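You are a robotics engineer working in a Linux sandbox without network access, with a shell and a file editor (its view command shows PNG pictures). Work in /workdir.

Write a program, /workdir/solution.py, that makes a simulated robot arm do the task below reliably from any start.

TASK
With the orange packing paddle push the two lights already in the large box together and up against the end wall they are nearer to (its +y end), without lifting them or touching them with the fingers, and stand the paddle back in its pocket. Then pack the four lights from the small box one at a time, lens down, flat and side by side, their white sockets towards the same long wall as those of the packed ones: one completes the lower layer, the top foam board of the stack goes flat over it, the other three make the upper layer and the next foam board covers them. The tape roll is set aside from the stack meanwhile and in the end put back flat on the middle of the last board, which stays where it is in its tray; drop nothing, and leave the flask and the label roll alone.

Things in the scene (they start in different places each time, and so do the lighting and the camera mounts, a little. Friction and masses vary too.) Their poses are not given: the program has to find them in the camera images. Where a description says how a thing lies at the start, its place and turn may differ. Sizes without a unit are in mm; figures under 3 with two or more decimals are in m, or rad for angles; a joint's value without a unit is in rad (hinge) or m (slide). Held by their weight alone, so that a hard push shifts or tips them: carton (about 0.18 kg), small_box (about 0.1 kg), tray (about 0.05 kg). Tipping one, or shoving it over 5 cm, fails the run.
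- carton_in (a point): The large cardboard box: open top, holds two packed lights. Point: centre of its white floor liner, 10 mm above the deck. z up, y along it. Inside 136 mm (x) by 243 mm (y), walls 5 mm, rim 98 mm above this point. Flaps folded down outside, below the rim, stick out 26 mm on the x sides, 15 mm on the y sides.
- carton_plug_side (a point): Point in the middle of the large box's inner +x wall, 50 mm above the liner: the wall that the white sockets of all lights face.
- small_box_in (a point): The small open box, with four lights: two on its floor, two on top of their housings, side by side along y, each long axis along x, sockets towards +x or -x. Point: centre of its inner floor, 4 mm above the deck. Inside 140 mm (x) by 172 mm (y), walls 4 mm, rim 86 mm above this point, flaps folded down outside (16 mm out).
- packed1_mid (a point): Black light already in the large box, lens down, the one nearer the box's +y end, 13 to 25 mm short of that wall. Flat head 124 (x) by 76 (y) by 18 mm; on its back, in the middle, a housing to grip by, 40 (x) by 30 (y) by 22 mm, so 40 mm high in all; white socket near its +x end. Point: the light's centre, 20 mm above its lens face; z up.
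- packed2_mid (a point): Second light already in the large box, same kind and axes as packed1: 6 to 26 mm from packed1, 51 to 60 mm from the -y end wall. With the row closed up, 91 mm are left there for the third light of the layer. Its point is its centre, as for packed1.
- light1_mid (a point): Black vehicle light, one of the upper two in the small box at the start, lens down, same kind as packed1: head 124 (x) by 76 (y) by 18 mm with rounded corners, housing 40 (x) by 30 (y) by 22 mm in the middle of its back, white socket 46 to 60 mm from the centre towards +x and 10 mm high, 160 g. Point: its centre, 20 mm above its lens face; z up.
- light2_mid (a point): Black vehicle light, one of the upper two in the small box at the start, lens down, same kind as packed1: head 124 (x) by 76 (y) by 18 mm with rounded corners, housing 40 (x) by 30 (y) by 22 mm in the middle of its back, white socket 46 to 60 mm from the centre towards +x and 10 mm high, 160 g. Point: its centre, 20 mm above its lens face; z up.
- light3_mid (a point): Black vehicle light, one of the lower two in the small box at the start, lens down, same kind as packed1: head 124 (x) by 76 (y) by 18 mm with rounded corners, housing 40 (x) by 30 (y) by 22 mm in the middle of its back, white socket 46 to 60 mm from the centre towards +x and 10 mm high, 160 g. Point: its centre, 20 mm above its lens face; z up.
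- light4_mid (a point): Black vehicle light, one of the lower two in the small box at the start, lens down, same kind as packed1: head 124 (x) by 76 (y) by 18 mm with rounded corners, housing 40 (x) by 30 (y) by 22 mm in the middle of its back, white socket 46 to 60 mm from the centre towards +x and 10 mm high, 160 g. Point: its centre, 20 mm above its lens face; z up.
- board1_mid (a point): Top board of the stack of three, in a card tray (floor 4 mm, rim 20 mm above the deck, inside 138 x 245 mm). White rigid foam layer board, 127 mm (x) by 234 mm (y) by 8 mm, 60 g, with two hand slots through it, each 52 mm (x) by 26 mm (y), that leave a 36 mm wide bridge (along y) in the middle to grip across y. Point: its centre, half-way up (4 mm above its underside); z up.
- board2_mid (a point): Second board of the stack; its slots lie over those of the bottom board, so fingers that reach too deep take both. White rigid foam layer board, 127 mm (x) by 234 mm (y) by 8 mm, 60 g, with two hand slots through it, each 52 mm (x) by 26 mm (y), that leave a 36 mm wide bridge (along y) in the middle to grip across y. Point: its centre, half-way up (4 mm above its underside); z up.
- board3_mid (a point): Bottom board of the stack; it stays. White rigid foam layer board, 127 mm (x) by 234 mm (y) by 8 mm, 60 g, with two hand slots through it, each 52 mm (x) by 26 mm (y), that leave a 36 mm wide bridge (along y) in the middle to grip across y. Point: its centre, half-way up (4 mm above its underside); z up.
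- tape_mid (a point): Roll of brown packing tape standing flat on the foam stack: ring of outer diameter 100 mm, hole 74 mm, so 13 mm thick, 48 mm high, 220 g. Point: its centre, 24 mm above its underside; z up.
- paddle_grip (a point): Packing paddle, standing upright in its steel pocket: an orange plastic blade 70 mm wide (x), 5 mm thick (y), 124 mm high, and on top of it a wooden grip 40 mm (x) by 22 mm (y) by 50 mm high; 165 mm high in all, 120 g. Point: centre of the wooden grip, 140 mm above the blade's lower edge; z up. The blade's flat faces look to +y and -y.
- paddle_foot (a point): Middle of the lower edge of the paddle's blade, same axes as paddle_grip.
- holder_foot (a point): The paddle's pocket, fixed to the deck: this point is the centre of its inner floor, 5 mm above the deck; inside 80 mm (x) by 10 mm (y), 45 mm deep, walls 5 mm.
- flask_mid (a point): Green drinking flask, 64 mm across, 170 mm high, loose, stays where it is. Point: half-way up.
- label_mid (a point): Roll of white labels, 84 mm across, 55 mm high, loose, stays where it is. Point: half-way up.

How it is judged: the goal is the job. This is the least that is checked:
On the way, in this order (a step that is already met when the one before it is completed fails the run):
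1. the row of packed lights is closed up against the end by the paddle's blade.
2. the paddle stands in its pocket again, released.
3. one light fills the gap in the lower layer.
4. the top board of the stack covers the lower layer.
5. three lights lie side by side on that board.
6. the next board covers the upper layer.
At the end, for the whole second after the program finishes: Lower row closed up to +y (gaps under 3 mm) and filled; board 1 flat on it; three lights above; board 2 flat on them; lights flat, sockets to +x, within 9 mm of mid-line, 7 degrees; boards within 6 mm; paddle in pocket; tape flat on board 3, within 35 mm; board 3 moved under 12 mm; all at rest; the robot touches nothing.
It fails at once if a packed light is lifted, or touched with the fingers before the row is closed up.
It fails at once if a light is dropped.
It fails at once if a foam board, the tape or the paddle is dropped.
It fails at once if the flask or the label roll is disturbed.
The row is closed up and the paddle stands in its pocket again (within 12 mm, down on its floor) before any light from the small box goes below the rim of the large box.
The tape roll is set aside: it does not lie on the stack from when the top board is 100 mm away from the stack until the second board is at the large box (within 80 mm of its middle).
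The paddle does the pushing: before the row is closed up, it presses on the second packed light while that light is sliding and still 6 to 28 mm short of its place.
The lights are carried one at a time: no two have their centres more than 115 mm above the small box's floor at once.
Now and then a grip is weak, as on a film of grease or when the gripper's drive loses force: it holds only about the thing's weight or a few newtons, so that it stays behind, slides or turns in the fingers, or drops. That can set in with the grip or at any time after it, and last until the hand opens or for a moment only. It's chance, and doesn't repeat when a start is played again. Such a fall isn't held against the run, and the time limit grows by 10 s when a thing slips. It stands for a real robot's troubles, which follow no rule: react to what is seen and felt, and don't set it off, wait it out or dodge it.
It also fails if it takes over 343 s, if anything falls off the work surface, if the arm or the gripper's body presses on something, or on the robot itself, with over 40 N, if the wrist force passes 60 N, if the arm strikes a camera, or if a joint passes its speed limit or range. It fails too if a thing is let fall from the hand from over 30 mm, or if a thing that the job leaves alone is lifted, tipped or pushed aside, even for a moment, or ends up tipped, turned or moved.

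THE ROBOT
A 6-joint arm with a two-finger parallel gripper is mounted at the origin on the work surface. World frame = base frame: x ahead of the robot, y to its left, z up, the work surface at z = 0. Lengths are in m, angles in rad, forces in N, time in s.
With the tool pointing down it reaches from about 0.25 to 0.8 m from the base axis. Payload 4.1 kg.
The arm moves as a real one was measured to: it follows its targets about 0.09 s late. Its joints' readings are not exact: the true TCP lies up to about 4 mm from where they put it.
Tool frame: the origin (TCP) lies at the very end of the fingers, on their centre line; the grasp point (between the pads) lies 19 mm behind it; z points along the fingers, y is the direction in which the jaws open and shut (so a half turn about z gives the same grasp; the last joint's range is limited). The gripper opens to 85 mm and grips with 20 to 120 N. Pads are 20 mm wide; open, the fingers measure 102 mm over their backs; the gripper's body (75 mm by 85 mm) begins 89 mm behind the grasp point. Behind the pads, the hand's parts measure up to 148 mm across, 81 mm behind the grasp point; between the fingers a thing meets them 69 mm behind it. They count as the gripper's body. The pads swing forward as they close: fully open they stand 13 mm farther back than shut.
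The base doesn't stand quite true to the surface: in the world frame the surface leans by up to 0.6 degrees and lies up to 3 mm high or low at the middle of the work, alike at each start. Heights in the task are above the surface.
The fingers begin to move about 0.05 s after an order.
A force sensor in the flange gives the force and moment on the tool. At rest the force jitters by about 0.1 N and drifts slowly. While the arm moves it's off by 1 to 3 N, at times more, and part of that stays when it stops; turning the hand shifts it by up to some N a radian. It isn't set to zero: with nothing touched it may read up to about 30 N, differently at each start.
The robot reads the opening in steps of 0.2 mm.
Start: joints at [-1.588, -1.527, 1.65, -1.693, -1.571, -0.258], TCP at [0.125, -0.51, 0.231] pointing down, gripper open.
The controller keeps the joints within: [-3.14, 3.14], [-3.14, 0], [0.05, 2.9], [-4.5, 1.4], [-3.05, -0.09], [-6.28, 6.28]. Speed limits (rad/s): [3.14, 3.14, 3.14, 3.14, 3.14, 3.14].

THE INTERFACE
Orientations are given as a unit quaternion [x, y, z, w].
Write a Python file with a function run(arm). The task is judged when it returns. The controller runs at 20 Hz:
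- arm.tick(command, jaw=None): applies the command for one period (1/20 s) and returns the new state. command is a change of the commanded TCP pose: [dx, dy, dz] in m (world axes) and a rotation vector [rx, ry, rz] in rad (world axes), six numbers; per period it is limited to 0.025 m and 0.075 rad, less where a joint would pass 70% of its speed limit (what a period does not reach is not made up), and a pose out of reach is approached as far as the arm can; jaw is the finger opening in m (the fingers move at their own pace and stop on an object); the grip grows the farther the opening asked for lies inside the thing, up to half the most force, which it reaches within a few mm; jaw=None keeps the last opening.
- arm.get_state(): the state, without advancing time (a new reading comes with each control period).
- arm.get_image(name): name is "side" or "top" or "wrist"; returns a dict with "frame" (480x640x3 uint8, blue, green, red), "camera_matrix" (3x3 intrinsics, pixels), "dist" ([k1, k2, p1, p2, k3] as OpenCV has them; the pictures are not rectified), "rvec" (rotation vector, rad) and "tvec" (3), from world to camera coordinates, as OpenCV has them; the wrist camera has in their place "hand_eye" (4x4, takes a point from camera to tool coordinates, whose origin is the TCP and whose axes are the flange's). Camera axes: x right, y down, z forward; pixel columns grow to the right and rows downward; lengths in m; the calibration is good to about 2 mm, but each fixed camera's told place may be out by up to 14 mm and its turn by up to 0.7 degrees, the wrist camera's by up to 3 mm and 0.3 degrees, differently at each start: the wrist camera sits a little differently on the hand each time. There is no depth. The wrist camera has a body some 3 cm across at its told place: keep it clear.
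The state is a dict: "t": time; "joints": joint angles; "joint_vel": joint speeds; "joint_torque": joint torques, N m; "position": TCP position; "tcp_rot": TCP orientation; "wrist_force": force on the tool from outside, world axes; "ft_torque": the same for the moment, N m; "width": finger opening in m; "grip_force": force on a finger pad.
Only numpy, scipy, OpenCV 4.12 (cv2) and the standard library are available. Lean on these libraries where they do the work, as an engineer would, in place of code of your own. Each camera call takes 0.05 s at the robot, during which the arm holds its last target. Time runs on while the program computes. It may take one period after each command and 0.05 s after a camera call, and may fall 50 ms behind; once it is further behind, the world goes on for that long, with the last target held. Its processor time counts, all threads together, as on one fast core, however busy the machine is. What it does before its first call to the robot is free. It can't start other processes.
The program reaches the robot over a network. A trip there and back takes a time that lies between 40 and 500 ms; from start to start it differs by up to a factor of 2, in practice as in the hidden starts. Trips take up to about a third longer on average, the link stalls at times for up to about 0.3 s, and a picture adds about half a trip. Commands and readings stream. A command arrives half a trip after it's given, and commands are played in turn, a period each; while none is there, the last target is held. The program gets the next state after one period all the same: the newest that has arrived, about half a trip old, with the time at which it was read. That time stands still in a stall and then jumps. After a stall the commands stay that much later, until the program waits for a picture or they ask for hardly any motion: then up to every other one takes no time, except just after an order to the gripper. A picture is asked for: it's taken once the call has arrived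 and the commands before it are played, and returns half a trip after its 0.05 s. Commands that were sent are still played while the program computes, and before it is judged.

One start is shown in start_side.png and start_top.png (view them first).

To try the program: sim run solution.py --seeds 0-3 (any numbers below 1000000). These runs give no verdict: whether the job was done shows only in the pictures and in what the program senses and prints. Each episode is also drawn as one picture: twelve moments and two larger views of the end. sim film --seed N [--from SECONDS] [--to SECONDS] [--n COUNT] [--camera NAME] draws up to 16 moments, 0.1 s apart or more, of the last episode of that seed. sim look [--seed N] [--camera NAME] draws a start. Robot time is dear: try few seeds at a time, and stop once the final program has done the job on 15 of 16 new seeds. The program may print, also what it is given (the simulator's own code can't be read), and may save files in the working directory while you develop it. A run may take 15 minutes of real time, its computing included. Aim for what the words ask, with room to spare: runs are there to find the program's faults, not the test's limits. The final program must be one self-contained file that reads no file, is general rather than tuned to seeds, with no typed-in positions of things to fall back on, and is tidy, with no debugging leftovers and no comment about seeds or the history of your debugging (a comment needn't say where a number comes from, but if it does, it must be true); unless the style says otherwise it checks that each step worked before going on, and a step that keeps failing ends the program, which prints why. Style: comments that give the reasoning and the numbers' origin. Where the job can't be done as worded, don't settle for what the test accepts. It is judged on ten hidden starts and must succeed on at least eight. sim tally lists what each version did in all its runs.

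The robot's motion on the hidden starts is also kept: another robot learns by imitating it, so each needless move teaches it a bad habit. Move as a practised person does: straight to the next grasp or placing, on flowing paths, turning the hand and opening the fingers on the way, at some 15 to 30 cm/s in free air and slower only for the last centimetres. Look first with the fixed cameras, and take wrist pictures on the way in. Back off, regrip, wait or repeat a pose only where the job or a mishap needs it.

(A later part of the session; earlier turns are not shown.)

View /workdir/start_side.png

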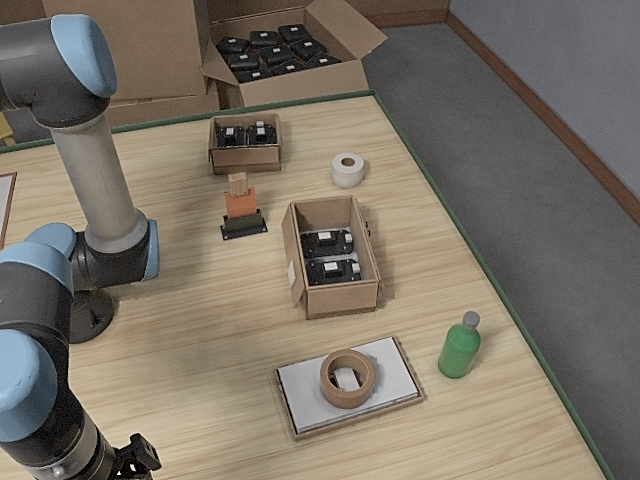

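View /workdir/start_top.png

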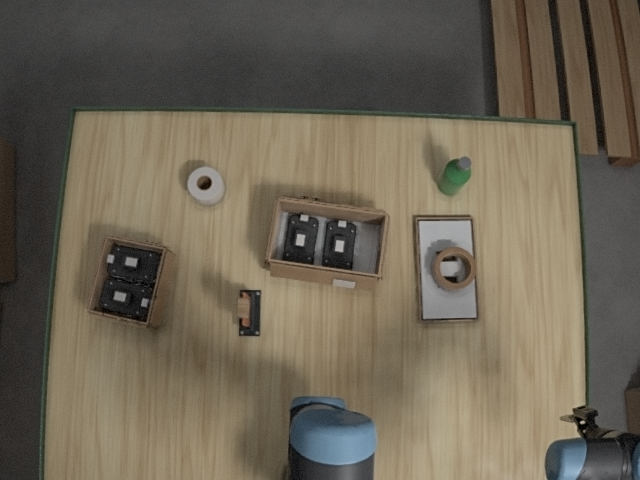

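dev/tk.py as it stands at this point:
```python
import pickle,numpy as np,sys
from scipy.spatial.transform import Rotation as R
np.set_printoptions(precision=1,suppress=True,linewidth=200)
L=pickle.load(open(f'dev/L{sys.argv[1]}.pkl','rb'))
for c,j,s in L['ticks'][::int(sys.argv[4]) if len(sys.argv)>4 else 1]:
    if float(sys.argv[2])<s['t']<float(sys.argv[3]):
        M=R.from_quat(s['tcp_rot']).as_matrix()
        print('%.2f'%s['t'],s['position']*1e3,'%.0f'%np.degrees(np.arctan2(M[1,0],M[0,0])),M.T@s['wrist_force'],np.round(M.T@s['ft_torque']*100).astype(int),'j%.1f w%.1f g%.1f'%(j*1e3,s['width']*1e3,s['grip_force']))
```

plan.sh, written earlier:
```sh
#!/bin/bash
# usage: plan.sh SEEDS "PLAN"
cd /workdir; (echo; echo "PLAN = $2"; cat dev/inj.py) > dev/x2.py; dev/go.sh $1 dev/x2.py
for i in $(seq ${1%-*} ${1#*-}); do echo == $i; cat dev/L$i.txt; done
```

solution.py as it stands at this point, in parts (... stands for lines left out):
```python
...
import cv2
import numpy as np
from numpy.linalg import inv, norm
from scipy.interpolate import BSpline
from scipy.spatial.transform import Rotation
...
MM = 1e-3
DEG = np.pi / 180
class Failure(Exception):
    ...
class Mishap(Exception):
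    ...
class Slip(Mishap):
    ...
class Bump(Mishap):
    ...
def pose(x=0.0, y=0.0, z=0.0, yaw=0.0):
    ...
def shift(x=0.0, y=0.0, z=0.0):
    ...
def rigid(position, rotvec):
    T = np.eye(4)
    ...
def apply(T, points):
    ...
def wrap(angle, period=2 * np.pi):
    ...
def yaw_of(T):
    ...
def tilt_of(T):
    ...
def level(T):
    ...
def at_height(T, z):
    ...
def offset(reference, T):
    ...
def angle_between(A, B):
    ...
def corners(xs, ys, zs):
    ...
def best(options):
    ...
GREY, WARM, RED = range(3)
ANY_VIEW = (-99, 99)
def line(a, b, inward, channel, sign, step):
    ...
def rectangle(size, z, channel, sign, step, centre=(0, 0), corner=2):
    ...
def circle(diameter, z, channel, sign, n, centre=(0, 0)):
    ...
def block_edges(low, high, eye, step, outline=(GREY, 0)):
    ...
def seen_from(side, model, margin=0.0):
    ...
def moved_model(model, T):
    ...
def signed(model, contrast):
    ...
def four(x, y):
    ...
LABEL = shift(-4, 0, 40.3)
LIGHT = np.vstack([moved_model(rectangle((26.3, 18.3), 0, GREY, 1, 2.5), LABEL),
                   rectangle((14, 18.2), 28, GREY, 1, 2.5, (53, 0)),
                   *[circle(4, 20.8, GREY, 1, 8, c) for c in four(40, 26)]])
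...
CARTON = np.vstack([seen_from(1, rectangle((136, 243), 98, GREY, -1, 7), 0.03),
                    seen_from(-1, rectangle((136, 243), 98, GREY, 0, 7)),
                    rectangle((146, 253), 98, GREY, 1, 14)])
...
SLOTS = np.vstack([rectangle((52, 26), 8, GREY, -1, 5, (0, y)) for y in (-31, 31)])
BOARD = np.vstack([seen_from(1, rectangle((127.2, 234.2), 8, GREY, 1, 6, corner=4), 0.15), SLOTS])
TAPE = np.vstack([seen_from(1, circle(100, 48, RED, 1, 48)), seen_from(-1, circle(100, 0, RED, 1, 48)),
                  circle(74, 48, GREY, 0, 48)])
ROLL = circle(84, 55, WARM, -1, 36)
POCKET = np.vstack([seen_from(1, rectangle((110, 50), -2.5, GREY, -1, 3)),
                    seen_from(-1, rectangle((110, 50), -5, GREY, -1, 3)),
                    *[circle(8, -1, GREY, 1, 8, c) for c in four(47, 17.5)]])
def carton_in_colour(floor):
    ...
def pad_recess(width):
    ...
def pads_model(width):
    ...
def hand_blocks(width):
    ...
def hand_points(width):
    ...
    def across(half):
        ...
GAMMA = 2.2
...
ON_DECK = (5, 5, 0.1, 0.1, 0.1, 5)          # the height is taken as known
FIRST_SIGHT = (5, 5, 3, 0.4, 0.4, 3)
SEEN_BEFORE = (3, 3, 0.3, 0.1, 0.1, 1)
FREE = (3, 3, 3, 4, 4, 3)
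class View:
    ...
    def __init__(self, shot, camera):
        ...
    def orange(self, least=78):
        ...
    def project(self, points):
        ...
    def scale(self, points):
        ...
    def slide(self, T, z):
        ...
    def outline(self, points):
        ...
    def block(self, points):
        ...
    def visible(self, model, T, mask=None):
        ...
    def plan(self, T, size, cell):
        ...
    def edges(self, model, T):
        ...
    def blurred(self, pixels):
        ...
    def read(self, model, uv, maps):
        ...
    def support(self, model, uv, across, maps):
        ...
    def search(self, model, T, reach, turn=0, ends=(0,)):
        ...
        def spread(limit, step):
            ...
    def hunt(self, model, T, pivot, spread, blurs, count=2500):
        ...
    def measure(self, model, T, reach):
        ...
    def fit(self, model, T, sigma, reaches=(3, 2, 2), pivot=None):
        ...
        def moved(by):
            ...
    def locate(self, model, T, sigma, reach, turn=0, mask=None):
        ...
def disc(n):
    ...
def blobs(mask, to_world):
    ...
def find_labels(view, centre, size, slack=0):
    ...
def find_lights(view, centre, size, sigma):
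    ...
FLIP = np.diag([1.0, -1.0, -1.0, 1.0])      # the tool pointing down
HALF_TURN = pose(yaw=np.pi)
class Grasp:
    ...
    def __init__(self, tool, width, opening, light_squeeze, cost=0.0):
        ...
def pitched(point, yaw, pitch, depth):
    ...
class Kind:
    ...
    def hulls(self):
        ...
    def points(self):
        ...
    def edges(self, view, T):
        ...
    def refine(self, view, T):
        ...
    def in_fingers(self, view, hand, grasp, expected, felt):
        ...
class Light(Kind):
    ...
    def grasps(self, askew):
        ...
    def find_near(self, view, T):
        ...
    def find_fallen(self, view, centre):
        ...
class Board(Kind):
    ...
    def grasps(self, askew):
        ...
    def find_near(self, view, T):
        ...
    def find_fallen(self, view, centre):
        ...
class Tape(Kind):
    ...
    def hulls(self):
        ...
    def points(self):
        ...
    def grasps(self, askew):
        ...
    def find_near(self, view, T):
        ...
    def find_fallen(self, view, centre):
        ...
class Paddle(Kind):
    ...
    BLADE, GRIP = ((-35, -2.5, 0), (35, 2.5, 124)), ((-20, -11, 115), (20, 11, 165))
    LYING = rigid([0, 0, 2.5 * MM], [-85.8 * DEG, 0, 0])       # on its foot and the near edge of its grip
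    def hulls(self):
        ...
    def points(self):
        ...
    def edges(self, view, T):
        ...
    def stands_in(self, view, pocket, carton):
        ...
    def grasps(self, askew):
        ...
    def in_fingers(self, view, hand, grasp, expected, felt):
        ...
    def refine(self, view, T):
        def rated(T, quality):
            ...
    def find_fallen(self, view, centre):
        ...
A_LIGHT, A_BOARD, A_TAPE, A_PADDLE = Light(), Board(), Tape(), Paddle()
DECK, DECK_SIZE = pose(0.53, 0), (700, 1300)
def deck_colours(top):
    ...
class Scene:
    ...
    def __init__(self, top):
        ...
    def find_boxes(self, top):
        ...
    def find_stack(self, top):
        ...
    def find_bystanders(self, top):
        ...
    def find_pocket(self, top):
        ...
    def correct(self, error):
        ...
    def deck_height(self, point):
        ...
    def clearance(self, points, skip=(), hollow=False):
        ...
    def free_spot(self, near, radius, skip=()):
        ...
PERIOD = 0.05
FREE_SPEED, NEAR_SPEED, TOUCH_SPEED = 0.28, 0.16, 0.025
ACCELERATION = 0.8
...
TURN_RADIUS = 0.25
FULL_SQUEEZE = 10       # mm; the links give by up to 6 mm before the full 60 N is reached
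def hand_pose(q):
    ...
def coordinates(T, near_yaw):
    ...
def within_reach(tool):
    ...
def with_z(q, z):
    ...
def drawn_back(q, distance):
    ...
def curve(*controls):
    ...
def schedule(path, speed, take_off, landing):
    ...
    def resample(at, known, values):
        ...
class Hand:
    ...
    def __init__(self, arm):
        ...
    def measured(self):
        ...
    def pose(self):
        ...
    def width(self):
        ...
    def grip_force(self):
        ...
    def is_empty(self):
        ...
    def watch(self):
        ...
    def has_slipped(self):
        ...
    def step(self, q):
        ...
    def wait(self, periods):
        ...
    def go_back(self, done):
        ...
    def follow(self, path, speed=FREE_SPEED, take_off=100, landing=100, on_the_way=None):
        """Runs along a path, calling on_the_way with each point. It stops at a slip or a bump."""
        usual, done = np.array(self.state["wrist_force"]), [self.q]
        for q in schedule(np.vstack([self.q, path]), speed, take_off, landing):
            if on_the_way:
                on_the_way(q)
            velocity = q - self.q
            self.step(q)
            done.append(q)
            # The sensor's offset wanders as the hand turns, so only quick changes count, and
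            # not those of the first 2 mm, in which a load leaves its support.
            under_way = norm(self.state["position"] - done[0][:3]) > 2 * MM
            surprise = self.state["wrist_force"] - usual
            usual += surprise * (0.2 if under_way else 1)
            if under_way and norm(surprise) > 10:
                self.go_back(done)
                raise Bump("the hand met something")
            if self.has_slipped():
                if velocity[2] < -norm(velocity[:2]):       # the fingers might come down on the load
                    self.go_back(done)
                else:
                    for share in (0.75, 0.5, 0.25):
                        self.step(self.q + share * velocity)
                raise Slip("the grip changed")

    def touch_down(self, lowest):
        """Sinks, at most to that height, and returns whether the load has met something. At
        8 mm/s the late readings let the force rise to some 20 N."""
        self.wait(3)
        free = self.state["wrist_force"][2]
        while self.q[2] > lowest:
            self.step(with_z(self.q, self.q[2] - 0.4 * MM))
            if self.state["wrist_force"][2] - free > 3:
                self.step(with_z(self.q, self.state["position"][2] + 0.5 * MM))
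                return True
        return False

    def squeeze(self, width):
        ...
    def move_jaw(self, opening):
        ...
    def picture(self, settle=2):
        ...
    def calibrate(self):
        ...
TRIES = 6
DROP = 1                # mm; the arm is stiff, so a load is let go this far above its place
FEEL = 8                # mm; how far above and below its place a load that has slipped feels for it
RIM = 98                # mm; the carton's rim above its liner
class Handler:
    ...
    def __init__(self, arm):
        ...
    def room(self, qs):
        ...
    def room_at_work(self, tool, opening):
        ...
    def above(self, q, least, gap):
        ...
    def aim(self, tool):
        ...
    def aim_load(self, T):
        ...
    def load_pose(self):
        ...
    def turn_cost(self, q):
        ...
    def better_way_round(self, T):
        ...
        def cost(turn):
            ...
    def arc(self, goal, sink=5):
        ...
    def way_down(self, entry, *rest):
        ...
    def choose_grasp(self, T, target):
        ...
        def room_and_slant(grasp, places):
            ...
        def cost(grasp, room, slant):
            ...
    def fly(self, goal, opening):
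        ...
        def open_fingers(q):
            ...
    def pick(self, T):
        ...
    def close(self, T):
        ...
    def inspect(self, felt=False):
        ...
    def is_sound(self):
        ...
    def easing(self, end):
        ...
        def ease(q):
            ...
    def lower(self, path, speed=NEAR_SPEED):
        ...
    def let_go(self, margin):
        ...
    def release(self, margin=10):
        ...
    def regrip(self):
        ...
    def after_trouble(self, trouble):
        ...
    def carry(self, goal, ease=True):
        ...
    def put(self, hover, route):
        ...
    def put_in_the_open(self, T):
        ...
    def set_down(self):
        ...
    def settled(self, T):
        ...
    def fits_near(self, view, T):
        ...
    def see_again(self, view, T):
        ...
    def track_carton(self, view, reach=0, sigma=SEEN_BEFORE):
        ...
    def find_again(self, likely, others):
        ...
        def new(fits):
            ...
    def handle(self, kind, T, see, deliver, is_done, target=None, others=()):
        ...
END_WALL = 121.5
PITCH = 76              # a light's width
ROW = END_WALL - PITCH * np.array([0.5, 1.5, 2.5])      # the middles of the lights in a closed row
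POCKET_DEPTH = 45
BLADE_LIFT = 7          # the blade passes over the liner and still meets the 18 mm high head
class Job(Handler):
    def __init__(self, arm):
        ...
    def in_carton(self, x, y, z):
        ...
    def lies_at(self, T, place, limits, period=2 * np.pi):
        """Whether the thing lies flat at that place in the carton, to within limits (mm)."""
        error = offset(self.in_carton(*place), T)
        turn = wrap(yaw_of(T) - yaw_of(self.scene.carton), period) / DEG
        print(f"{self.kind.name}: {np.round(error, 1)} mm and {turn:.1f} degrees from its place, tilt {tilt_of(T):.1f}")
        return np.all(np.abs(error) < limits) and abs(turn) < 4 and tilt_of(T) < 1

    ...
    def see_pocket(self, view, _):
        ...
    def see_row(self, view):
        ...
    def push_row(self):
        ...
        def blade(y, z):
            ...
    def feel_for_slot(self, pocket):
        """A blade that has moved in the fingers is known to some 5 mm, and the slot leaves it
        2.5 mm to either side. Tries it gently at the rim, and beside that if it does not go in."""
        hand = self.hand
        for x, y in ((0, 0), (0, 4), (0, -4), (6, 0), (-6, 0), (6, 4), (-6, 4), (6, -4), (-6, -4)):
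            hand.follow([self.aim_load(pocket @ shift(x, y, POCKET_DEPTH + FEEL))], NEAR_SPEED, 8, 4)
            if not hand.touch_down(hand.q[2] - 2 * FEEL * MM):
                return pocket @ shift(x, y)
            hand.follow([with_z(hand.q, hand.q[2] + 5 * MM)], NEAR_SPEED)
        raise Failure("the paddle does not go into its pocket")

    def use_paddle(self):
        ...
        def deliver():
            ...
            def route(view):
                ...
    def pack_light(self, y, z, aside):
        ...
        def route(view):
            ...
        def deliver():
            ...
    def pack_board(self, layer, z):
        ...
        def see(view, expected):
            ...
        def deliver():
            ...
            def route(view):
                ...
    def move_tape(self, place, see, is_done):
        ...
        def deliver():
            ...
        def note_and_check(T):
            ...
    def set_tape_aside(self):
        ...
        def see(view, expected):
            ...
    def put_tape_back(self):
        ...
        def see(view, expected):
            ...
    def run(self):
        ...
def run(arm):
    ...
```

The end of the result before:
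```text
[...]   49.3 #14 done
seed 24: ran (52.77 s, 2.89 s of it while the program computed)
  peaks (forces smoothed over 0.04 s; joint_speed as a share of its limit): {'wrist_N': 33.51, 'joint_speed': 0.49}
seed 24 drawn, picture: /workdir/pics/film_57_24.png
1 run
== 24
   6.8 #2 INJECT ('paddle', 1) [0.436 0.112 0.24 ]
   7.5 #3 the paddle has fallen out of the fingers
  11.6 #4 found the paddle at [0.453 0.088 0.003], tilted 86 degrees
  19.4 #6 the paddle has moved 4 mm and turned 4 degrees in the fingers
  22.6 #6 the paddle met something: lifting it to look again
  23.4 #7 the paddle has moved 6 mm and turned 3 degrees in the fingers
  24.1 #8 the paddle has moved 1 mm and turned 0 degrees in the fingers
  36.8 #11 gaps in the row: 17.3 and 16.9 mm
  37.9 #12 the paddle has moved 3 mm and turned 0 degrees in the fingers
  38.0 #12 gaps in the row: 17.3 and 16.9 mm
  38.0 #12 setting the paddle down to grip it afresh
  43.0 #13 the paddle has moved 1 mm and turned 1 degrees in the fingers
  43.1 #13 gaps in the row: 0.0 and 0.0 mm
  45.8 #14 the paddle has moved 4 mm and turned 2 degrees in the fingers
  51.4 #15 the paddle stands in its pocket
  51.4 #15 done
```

```bash
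cd /workdir && python3 dev/tk.py 24 19.4 23 2 | cut -c1-110; echo; python3 dev/tk.py 24 33.9 38.2 2 | cut -c1-110; echo;  python3 dev/tk.py 22 25 38 6 | cut -c1-110
```

View /workdir/pics/film_57_24.png

```text
19.51 [403.5 139.3 215.2] 82 [-7.8  0.4 -1.7] [  0 129  -3] j38.6 w38.6 g21.1
19.61 [403.6 140.  214.7] 82 [-7.8  1.3 -1.1] [ -2 130  -4] j38.6 w38.6 g21.1
19.71 [403.9 141.9 213.5] 82 [-7.5  0.9 -1.3] [ -1 136  -2] j38.6 w38.6 g21.1
19.81 [404.3 144.3 211.8] 82 [-7.3  0.2 -0.4] [ -1 145  -1] j38.6 w38.6 g21.1
19.91 [404.6 146.  210.6] 82 [-7.8  0.3 -1. ] [ -3 150  -2] j38.6 w38.6 g21.1
20.01 [404.8 147.  209.9] 82 [-7.3  0.8 -0.7] [ -1 150  -2] j38.6 w38.6 g21.1
20.10 [404.8 147.2 209.8] 82 [-7.3  0.8 -0.9] [ -2 147  -2] j38.6 w38.6 g21.1
20.21 [404.9 147.2 209.7] 82 [-7.5  0.7 -1. ] [ -1 145  -3] j38.6 w38.6 g21.1
20.30 [404.8 147.2 209.3] 82 [-7.7  0.6 -1.1] [ -1 145  -2] j38.6 w38.6 g21.1
20.40 [404.8 147.2 208.5] 82 [-7.8  0.3 -0.6] [ -1 146  -2] j38.6 w38.6 g21.1
20.50 [404.8 147.2 207.7] 82 [-7.7  0.3 -0.8] [ -2 146  -3] j38.6 w38.6 g21.1
20.61 [404.8 147.2 206.8] 82 [-7.2  0.7 -0.8] [ -1 146  -3] j38.6 w38.6 g21.1
20.71 [404.8 147.2 206. ] 82 [-7.6  1.  -1.4] [  0 147  -3] j38.6 w38.6 g21.1
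20.81 [404.8 147.2 205.2] 82 [-7.5  0.6 -1. ] [  0 146  -3] j38.6 w38.6 g21.1
20.90 [404.8 147.2 204.5] 82 [-7.6  0.5 -0.8] [  0 145  -3] j38.6 w38.6 g21.1
21.01 [404.8 147.2 203.6] 82 [-7.4  0.8 -0.9] [  0 146  -3] j38.6 w38.6 g21.1
21.10 [404.8 147.2 202.9] 82 [-7.2  0.5 -1.3] [ -2 147  -4] j38.6 w38.6 g21.1
21.12 [404.8 147.2 202.8] 82 [-7.2  0.4 -1.2] [  0 147  -3] j38.6 w38.6 g21.1
21.12 [404.8 147.2 202.8] 82 [-7.2  0.4 -1.2] [  0 147  -3] j38.6 w38.6 g21.1
21.40 [404.8 147.2 201.4] 82 [-7.3  0.6 -0.9] [ -1 146  -2] j38.6 w38.6 g21.1
21.51 [404.8 147.2 201.1] 82 [-7.5  0.7 -1.2] [ -1 145  -3] j38.6 w38.6 g21.1
21.61 [404.8 147.2 200.3] 82 [-7.2  0.4 -1.1] [ -1 146  -2] j38.6 w38.6 g21.1
21.71 [404.8 147.2 199.5] 82 [-7.3  0.2 -1. ] [ -1 145  -2] j38.6 w38.6 g21.1
21.81 [404.8 147.2 198.7] 82 [-7.4  0.6 -1.5] [ -1 147  -2] j38.6 w38.6 g21.1
21.90 [404.8 147.2 198. ] 82 [-7.4  0.4 -1.3] [ -1 146  -3] j38.6 w38.6 g21.1
22.01 [404.9 147.2 197.2] 82 [-12.    0.1  -6.7] [ 28   8 -11] j38.6 w38.6 g21.5
22.11 [405.  147.1 197.1] 82 [-19.3  -1.8 -14.7] [ 110 -210  -24] j38.6 w38.6 g22.2
22.21 [405.2 147.  196.9] 82 [-26.4  -3.7 -23.1] [ 184 -423  -37] j38.6 w38.6 g22.8
22.31 [405.4 146.9 196.7] 82 [-32.7  -4.5 -29.5] [ 213 -606  -43] j38.6 w38.8 g23.4
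22.41 [404.9 147.2 197.6] 82 [-6.5  0.5 -1.2] [  2 153  -1] j38.6 w38.6 g20.9
22.51 [404.8 147.2 199.9] 82 [-6.6  0.4 -0.9] [ -1 147  -2] j38.6 w38.6 g20.9
22.61 [404.9 147.2 202. ] 82 [-6.9  0.6 -0.9] [  0 144  -3] j38.6 w38.6 g20.9
22.71 [404.8 147.  203. ] 82 [-7.   1.  -1.2] [ -1 140  -3] j38.6 w38.6 g20.9
22.80 [404.8 147.2 202.7] 82 [-6.8  0.4 -0.7] [ -1 149  -2] j38.6 w38.6 g20.9
22.91 [404.7 147.2 204.1] 82 [-6.7  0.8  0.2] [ -1 155  -1] j38.6 w38.6 g20.9

33.96 [403.7 140.9 119. ] -8 [-1.5  5.5 -7.3] [  0 -21 -18] j22.0 w39.5 g0.0
34.06 [403.7 140.9 119. ] -8 [-1.5  5.6 -7.5] [ -2 -22 -18] j20.0 w27.5 g0.0
34.17 [403.7 140.9 119.1] -8 [-1.8  5.6 -6.6] [  4 -19 -19] j12.0 w21.9 g0.4
34.27 [403.7 140.9 119.5] -8 [-1.8  5.6 -5.9] [ -2 -22 -18] j12.0 w20.6 g58.6
34.36 [403.7 140.9 119.5] -8 [-1.8  5.7 -6.1] [ -2 -21 -19] j12.0 w20.6 g58.6
34.47 [403.6 140.9 119.6] -8 [-1.5  6.2 -5.4] [ -1 -22 -18] j12.0 w20.6 g58.6
34.56 [403.6 140.9 121.2] -8 [-1.7  6.1 -6. ] [ -1 -20 -17] j12.0 w20.6 g58.6
34.67 [403.5 140.9 126.9] -8 [-2.5  6.2 -4.5] [ -2 -19 -18] j12.0 w20.6 g58.6
34.77 [403.5 140.9 138.5] -8 [-1.4  5.5 -4.6] [ -2 -19 -18] j12.0 w20.6 g58.6
34.87 [403.6 140.9 157.3] -8 [-1.5  5.9 -4.9] [ -1 -20 -18] j12.0 w20.6 g58.7
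34.96 [404.3 140.5 178. ] -7 [-1.4  4.6 -6.1] [  5 -24 -17] j12.0 w20.6 g58.7
35.07 [407.1 138.  201. ] -7 [-2.5  4.7 -6.4] [  4 -27 -17] j12.0 w20.6 g58.7
35.17 [412.8 132.9 217.8] -7 [-3.4  3.1 -5. ] [  2 -25 -16] j12.0 w20.6 g58.7
35.27 [421.2 125.2 230.1] -7 [-2.9  4.1 -5.3] [  4 -28 -18] j12.0 w20.6 g58.7
35.37 [432.6 114.9 238.1] -6 [-0.7  4.7 -5.1] [  3 -26 -16] j12.0 w20.6 g58.7
35.47 [446.8 102.  242.2] -6 [-3.   5.  -5.3] [  6 -31 -18] j12.0 w20.6 g58.7
35.57 [464.4  86.  243.2] -5 [-1.4  6.  -6.5] [  4 -29 -17] j12.0 w20.6 g58.7
35.67 [484.4  67.8 243.3] -5 [-2.5  6.3 -4.2] [ -1 -22 -17] j12.0 w20.6 g58.7
35.75 [501.6  52.2 243.3] -4 [-1.4  4.8 -8.4] [ -2 -21 -18] j12.0 w20.6 g58.7
35.87 [525.7  30.3 243.2] -3 [-3.   5.2 -8.2] [ -1 -22 -16] j12.0 w20.6 g58.7
35.96 [544.6  13.1 243.2] -2 [-2.9  5.8 -7.2] [ -3 -22 -16] j12.0 w20.6 g58.7
36.07 [567.   -7.2 243.2] -2 [-2.1  4.7 -6.2] [ -2 -21 -17] j12.0 w20.6 g58.7
36.17 [587.4 -25.8 243.1] -1 [-1.   4.8 -5.2] [ -6 -17 -16] j12.0 w20.6 g58.7
36.27 [605.7 -42.5 242.4] -0 [-0.4  5.1 -5. ] [-13  -9 -16] j12.0 w20.6 g58.7
36.37 [618.9 -54.7 241.1] 0 [-0.6  5.3 -4.9] [-16  -7 -16] j12.0 w20.6 g58.7
36.46 [625.8 -61.  239.5] 0 [-1.5  6.  -5.9] [-13  -9 -18] j12.0 w20.6 g58.7
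36.84 [628.7 -63.5 238.1] 1 [-2.7  5.3 -5.9] [ -2 -21 -16] j12.0 w20.6 g58.7
36.94 [628.7 -63.6 237.8] 1 [-2.5  4.9 -6.5] [  1 -20 -17] j12.0 w20.6 g58.7
37.03 [628.6 -64.1 234.9] 1 [-1.7  5.6 -7.9] [  0 -21 -17] j12.0 w20.6 g58.7
37.14 [628.4 -64.9 224.8] 0 [-1.2  7.7 -8.4] [ -3 -23 -16] j12.0 w20.6 g58.7
37.23 [628.2 -65.2 212.5] 0 [-2.2  5.5 -6.7] [ -1 -23 -16] j12.0 w21.3 g29.4
37.34 [628.2 -65.2 195.9] 0 [-1.8  6.  -6.2] [ -1 -23 -18] j12.0 w20.1 g65.7
37.44 [626.9 -64.8 194.9] 0 [-2.4  7.4  1.2] [  0 -28 -19] j12.0 w20.1 g65.7
37.52 [628.7 -65.2 217.7] 0 [ -2.    5.3 -10.7] [ -3 -10 -18] j12.0 w20.1 g65.8
37.64 [628.3 -65.1 222.7] 0 [-2.6  5.5 -5.3] [ -2 -21 -17] j12.0 w20.1 g65.8
38.02 [628.1 -65.  222.4] 0 [-2.3  5.4 -5.2] [ -2 -20 -16] j12.0 w20.1 g65.8
38.11 [628.1 -65.  222.4] 0 [-2.2  5.3 -5.6] [ -2 -21 -17] j12.0 w20.1 g65.8

25.16 [ 393.5 -157.2  214.5] 89 [10.3 -4.7 33.3] [-77  90  15] j38.6 w38.6 g21.2
25.46 [ 393.4 -152.6  212. ] 89 [11.1 -4.7 32.6] [-78  99  18] j38.6 w38.6 g21.2
25.77 [ 393.4 -147.   209. ] 89 [12.6 -4.4 33.3] [-78 112  20] j38.6 w38.6 g21.2
26.06 [ 393.4 -146.8  208.3] 89 [12.8 -4.3 33.5] [-76 109  21] j38.6 w38.6 g21.2
26.37 [ 393.4 -146.9  205.8] 89 [12.4 -4.4 33.3] [-76 110  20] j38.6 w38.6 g21.2
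26.66 [ 393.4 -146.9  203.5] 89 [12.1 -4.4 32.9] [-76 109  20] j38.6 w38.6 g21.2
26.96 [ 393.4 -146.9  201.1] 89 [12.3 -4.9 33. ] [-74 107  20] j38.6 w38.6 g21.2
27.26 [ 393.4 -146.9  198.7] 89 [12.5 -4.6 33.3] [-76 109  19] j38.6 w38.6 g21.2
27.57 [ 393.4 -146.9  196.7] 89 [13.2 -4.9 33.7] [-75 131  22] j38.6 w38.6 g21.2
27.87 [ 393.4 -147.   202.8] 89 [13.3 -4.5 33.3] [-77 112  23] j38.6 w38.6 g21.2
28.17 [ 393.4 -150.3  208.1] 89 [12.8 -4.8 33.3] [-76 108  22] j38.6 w38.6 g21.2
28.46 [ 393.4 -150.9  208.6] 89 [12.8 -4.7 33.4] [-77 109  22] j38.6 w38.6 g21.2
28.77 [ 393.4 -150.9  206.2] 89 [12.6 -4.3 33.6] [-77 109  22] j38.6 w38.6 g21.2
29.06 [ 393.4 -150.8  203.9] 89 [12.2 -4.7 32.9] [-76 108  21] j38.6 w38.6 g21.2
29.36 [ 393.4 -150.9  201.5] 89 [12.1 -4.8 33.2] [-76 109  19] j38.6 w38.6 g21.2
29.66 [ 393.4 -150.9  199.1] 89 [12.4 -4.5 33.4] [-77 109  21] j38.6 w38.6 g21.2
29.96 [ 393.5 -151.2  197.8] 89 [ 7.5 -5.7 26.9] [-27 -29  -2] j38.6 w38.6 g21.7
30.26 [ 393.4 -150.7  203.1] 89 [12.7 -4.1 34.3] [-77 106  22] j38.6 w38.6 g21.2
30.57 [ 393.5 -144.4  207.8] 89 [12.5 -4.  34. ] [-78 108  21] j38.6 w38.6 g21.2
30.86 [ 393.5 -142.9  208.9] 89 [12.3 -4.9 33.7] [-76 107  21] j38.6 w38.6 g21.2
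31.16 [ 393.5 -142.9  206.7] 89 [12.2 -4.4 33.2] [-78 108  21] j38.6 w38.6 g21.2
31.47 [ 393.5 -142.9  204.2] 89 [12.2 -4.9 33. ] [-76 109  21] j38.6 w38.6 g21.2
31.76 [ 393.5 -142.9  201.9] 89 [12.2 -4.5 33.3] [-76 108  20] j38.6 w38.6 g21.2
32.06 [ 393.5 -142.9  199.5] 89 [12.3 -4.6 33.4] [-76 108  21] j38.6 w38.6 g21.2
32.36 [ 393.5 -142.9  197.1] 89 [12.4 -4.1 33.4] [-78 108  20] j38.6 w38.6 g21.2
32.66 [ 393.5 -142.9  194.7] 89 [11.9 -4.7 33.3] [-77 109  19] j38.6 w38.6 g21.2
32.96 [ 393.5 -142.9  190.8] 89 [12.3 -4.5 32.1] [-76 104  21] j38.6 w38.6 g21.2
33.26 [ 393.4 -142.9  174.4] 89 [11.7 -4.8 33.3] [-73  73  23] j38.6 w38.6 g21.1
33.56 [ 393.4 -143.   165.6] 89 [11.1 -4.3 34.4] [-71  40  24] j38.6 w38.6 g21.1
33.86 [ 393.5 -143.   164.5] 89 [10.5 -4.4 34. ] [-70  36  26] j38.6 w38.6 g21.1
34.16 [ 393.5 -143.   162.1] 89 [10.5 -4.3 33.9] [-69  27  26] j38.6 w38.6 g21.1
34.46 [ 393.5 -143.1  159.7] 89 [10.4 -4.4 34.4] [-69  22  26] j38.6 w38.6 g21.1
34.76 [ 393.5 -143.1  157.3] 89 [10.5 -4.7 34.3] [-70  18  27] j38.6 w38.6 g21.1
35.06 [ 393.5 -143.1  154.9] 89 [10.3 -4.3 34.6] [-69  18  28] j38.6 w38.6 g21.1
35.35 [ 393.5 -143.1  152.6] 89 [ 9.9 -4.4 33.5] [-70  -6  24] j38.6 w38.6 g21.1
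35.66 [ 393.5 -142.9  151.1] 89 [10.9 -4.2 32.3] [-78  75  22] j60.0 w59.6 g0.0
36.13 [ 393.4 -136.9  157.3] 89 [11.6 -4.1 33.9] [-79  80  22] j56.0 w60.1 g0.0
36.43 [ 393.9 -124.2  190.5] 89 [11.  -4.1 32.3] [-77  71  22] j56.0 w55.9 g0.0
36.74 [ 393.7 -126.9  200.2] 77 [ 8.8 -5.6 33.4] [-58  58   9] j56.0 w55.9 g0.0
37.03 [ 393.6 -132.5  201.8] 60 [ 0.9 -4.6 33.1] [-36  14  -8] j56.0 w55.9 g0.0
37.34 [ 393.6 -138.5  201.8] 45 [-3.7 -1.8 33.9] [-37 -33 -17] j56.0 w55.9 g0.0
37.64 [ 393.6 -144.3  201.8] 30 [-7.9  4.5 33.2] [-53 -70 -11] j56.0 w55.9 g0.0
37.94 [ 393.6 -150.1  201.7] 15 [-7.8 10.8 31.7] [-84 -88   5] j56.0 w55.9 g0.0
```

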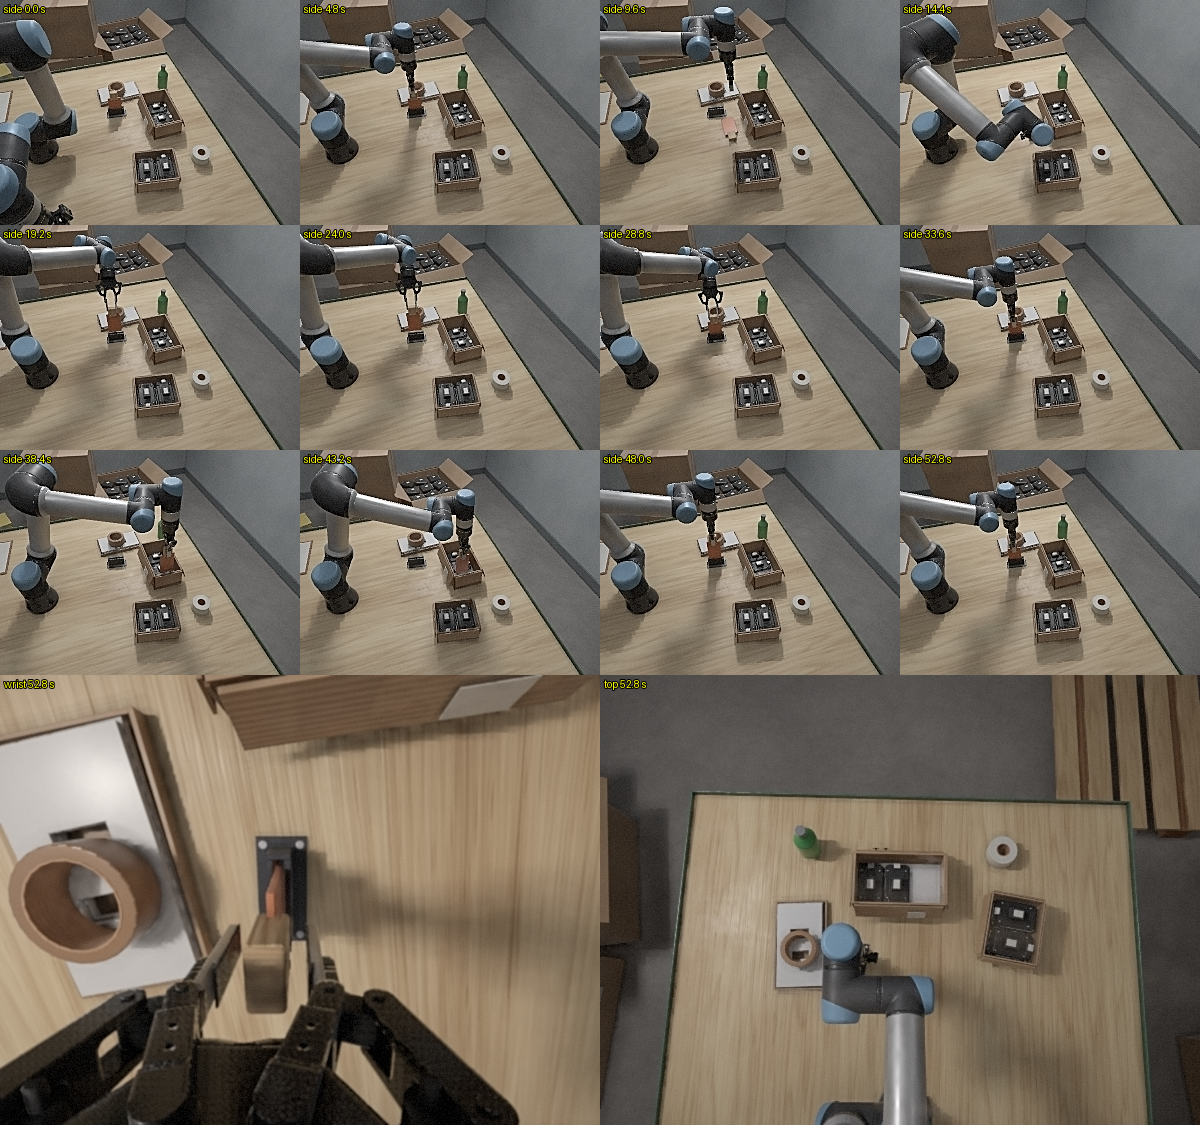

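```bash
cd /workdir && cat > dev/e10.py <<'E'
exec(open('dev/ed.py').read())
rep('''        free = self.state["wrist_force"][2]
        while self.q[2] > lowest:
            self.step(with_z(self.q, self.q[2] - 0.4 * MM))
''','''        free, heights = self.state["wrist_force"][2], [self.q[2], *np.arange(self.q[2], lowest, -0.4 * MM)]
        for z in heights + 5 * heights[-1:]:
            self.step(with_z(self.q, z))
''')
rep("hand.q[2] - 2 * FEEL * MM","hand.q[2] - 2.5 * FEEL * MM")
rep('''                if velocity[2] < -norm(velocity[:2]):       # the fingers might come down on the load
                    self.go_back(done)
''','''                # On the way down the fingers might meet the load: stop where the arm now is.
                if velocity[2] < -norm(velocity[:2]):
                    self.step(done[max(len(done) - 3, 0)])
                    self.wait(2)
''')
rep('''        error = offset(self.in_carton(*place), T)
        turn = wrap(yaw_of(T) - yaw_of(self.scene.carton), period) / DEG
        print(f"{self.kind.name}: {np.round(error, 1)} mm and {turn:.1f} degrees from its place, tilt {tilt_of(T):.1f}")
''','''        error = offset(self.in_carton(*place), T)
        turn = wrap(yaw_of(T) - yaw_of(self.scene.carton), period) / DEG
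        print(f"the {self.kind.name} lies {norm(error):.1f} mm and {abs(turn):.1f} degrees from its place")
''')
save()
E
python3 dev/e10.py; dev/plan.sh 25-27 "{('light',1):(0.95,6,3),('tape',1):(0.6,6,3),('board',1):(0.5,6,3),('light',2):(0.6,6,3),('light',3):(1.0,6,3),('light',4):(0.8,6,3),('tape',2):(1.0,6,3),('board',2):(2.0,6,3)}"
```

```text
seed 25: ran (104.77 s, 9.03 s of it while the program computed)
  peaks (forces smoothed over 0.04 s; joint_speed as a share of its limit): {'wrist_N': 10.56, 'joint_speed': 0.48}
seed 26: ran (102.69 s, 11.17 s of it while the program computed)
  peaks (forces smoothed over 0.04 s; joint_speed as a share of its limit): {'wrist_N': 12.2, 'joint_speed': 0.51}
seed 27: stopped at 127.31 s: the force at the wrist passed 60 N (127.31 s, 5.24 s of it while the program computed)
  peaks (forces smoothed over 0.04 s; joint_speed as a share of its limit): {'wrist_N': 62.51, 'joint_speed': 0.48}
seed 25 drawn, picture: /workdir/pics/film_60_25.png
seed 26 drawn, picture: /workdir/pics/film_60_26.png
seed 27 drawn, picture: /workdir/pics/film_60_27.png
3 run
== 25
   5.6 #3 the paddle has moved 1 mm and turned 0 degrees in the fingers
   7.6 #4 the paddle has moved 2 mm and turned 1 degrees in the fingers
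   7.7 #4 gaps in the row: 17.4 and 17.1 mm
   7.7 #4 setting the paddle down to grip it afresh
  13.1 #5 the paddle has moved 1 mm and turned 1 degrees in the fingers
  13.1 #5 gaps in the row: -0.1 and -0.0 mm
  15.7 #6 the paddle has moved 2 mm and turned 1 degrees in the fingers
  22.0 #7 the paddle stands in its pocket
  26.6 #8 INJECT ('light', 1) [ 0.512 -0.279  0.153]
  27.2 #9 the light has fallen out of the fingers
  29.8 #10 found the light at [ 0.505 -0.326  0.032], tilted 7 degrees
  29.8 #10 the light lies 297.8 mm and 81.5 degrees from its place
  36.6 #12 the light has moved 11 mm and turned 3 degrees in the fingers
  39.6 #13 the light lies 0.5 mm and 1.6 degrees from its place
  44.5 #14 INJECT ('tape', 1) [0.456 0.416 0.087]
  45.2 #15 the tape has fallen out of the fingers
  48.9 #16 found the tape at [0.398 0.458 0.017], tilted 20 degrees
  56.5 #18 the tape is set aside
  60.1 #19 INJECT ('board', 1) [0.459 0.384 0.1  ]
  60.9 #20 the board has fallen out of the fingers
  63.0 #21 found the board at [0.461 0.38  0.021], tilted 0 degrees
  63.0 #21 the board lies 380.6 mm and 67.1 degrees from its place
  66.3 #22 the grip on the board is weak: gripping again
  72.9 #24 the board lies 0.9 mm and 0.0 degrees from its place
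  77.7 #26 the light has moved 0 mm and turned 0 degrees in the fingers
  77.7 #26 setting the light down to grip it afresh
  77.7 #26 INJECT ('light', 2) [ 0.411 -0.343  0.072]
  84.4 #28 the light lies 0.4 mm and 0.2 degrees from its place
  87.2 #29 the light is not where it should be
  93.7 #31 found the light at [ 0.411 -0.339 -0.002], tilted 20 degrees
  93.7 #31 the light lies 415.6 mm and 82.6 degrees from its place
  97.2 #32 the light is not where it should be
 103.4 #34 stopped: the light is lost, or lies in a way in which it cannot be gripped
== 26
   7.2 #3 gaps in the row: 17.1 and 17.2 mm
   9.5 #4 gaps in the row: -0.1 and 0.1 mm
  13.4 #6 the paddle stands in its pocket
  18.5 #8 the light has moved 0 mm and turned 0 degrees in the fingers
  18.5 #8 setting the light down to grip it afresh
  18.9 #8 INJECT ('light', 1) [0.48  0.358 0.076]
  24.9 #10 the light lies 1.5 mm and 0.2 degrees from its place
  29.6 #11 INJECT ('tape', 1) [ 0.547 -0.411  0.088]
  30.3 #12 the tape has fallen out of the fingers
  38.0 #14 found the tape at [ 0.495 -0.427  0.017], tilted 28 degrees
  45.9 #16 the tape is set aside
  50.6 #18 the board has moved 1 mm and turned 1 degrees in the fingers
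  50.6 #18 setting the board down to grip it afresh
  50.6 #18 INJECT ('board', 1) [ 0.515 -0.357  0.046]
  51.2 #18 the grip changed
  53.2 #19 found the board at [ 0.514 -0.357  0.021], tilted 0 degrees
  53.2 #19 the board lies 394.5 mm and 82.6 degrees from its place
  61.0 #22 the board lies 1.0 mm and 0.3 degrees from its place
  65.3 #23 INJECT ('light', 2) [0.564 0.343 0.136]
  65.8 #24 the light has fallen out of the fingers
  68.0 #25 found the light at [0.568 0.356 0.044], tilted 0 degrees
  68.0 #25 the light lies 253.7 mm and 79.1 degrees from its place
  75.0 #28 the light lies 0.8 mm and 0.0 degrees from its place
  79.8 #29 INJECT ('light', 3) [0.493 0.326 0.151]
  80.4 #30 the light has fallen out of the fingers
  86.9 #32 found the light at [ 0.566  0.361 -0.009], tilted 19 degrees
  86.9 #32 the light lies 343.8 mm and 100.8 degrees from its place
  89.9 #33 the light is not where it should be
  92.6 #34 found the light at [0.562 0.355 0.015], tilted 19 degrees
  92.6 #34 the light lies 334.3 mm and 103.9 degrees from its place
  94.7 #35 the light is not where it should be
 101.3 #37 stopped: the light is lost, or lies in a way in which it cannot be gripped
== 27
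   7.7 #3 gaps in the row: 22.9 and 13.9 mm
  10.1 #4 gaps in the row: 0.0 and -0.1 mm
  14.4 #6 the paddle stands in its pocket
  19.3 #8 the light has moved 0 mm and turned 1 degrees in the fingers
  19.3 #8 setting the light down to grip it afresh
  19.5 #8 INJECT ('light', 1) [ 0.44  -0.355  0.077]
  24.0 #9 the light has moved 6 mm and turned 0 degrees in the fingers
  27.4 #10 the light lies 0.3 mm and 0.1 degrees from its place
  32.8 #11 INJECT ('tape', 1) [0.536 0.338 0.089]
  33.8 #12 the tape has fallen out of the fingers
  36.6 #13 found the tape at [0.499 0.321 0.013], tilted 27 degrees
  44.5 #15 the tape is set aside
  48.1 #16 INJECT ('board', 1) [0.496 0.399 0.093]
  48.8 #17 the board has fallen out of the fingers
  51.1 #18 found the board at [0.499 0.397 0.021], tilted 0 degrees
  51.1 #18 the board lies 503.6 mm and 88.3 degrees from its place
  59.8 #21 the board lies 0.6 mm and 0.2 degrees from its place
  64.1 #22 INJECT ('light', 2) [ 0.526 -0.352  0.14 ]
  64.7 #23 the light has fallen out of the fingers
  67.2 #24 found the light at [ 0.523 -0.371  0.045], tilted 0 degrees
  67.2 #24 the light lies 375.7 mm and 92.6 degrees from its place
  74.8 #27 the light lies 0.8 mm and 0.1 degrees from its place
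  79.8 #29 the light has moved 5 mm and turned 1 degrees in the fingers
  79.8 #29 setting the light down to grip it afresh
  80.1 #29 INJECT ('light', 3) [ 0.439 -0.36   0.042]
  86.6 #31 the light lies 1.3 mm and 0.2 degrees from its place
  91.5 #32 INJECT ('light', 4) [ 0.522 -0.366  0.139]
  92.5 #33 the light has fallen out of the fingers
  94.8 #34 found the light at [ 0.537 -0.359  0.004], tilted 0 degrees
  94.8 #34 the light lies 215.7 mm and 94.8 degrees from its place
 103.0 #37 the light lies 0.6 mm and 0.2 degrees from its place
 109.9 #38 INJECT ('board', 2) [0.573 0.138 0.2  ]
 110.6 #39 the board has fallen out of the fingers
 113.7 #40 found the board at [0.586 0.094 0.086], tilted 21 degrees
 113.7 #40 the board lies 188.3 mm and 26.4 degrees from its place
 118.5 #42 the board has moved 1 mm and turned 1 degrees in the fingers
 121.6 #43 the board lies 0.5 mm and 0.0 degrees from its place
 126.6 #44 INJECT ('tape', 2) [0.498 0.315 0.078]
```

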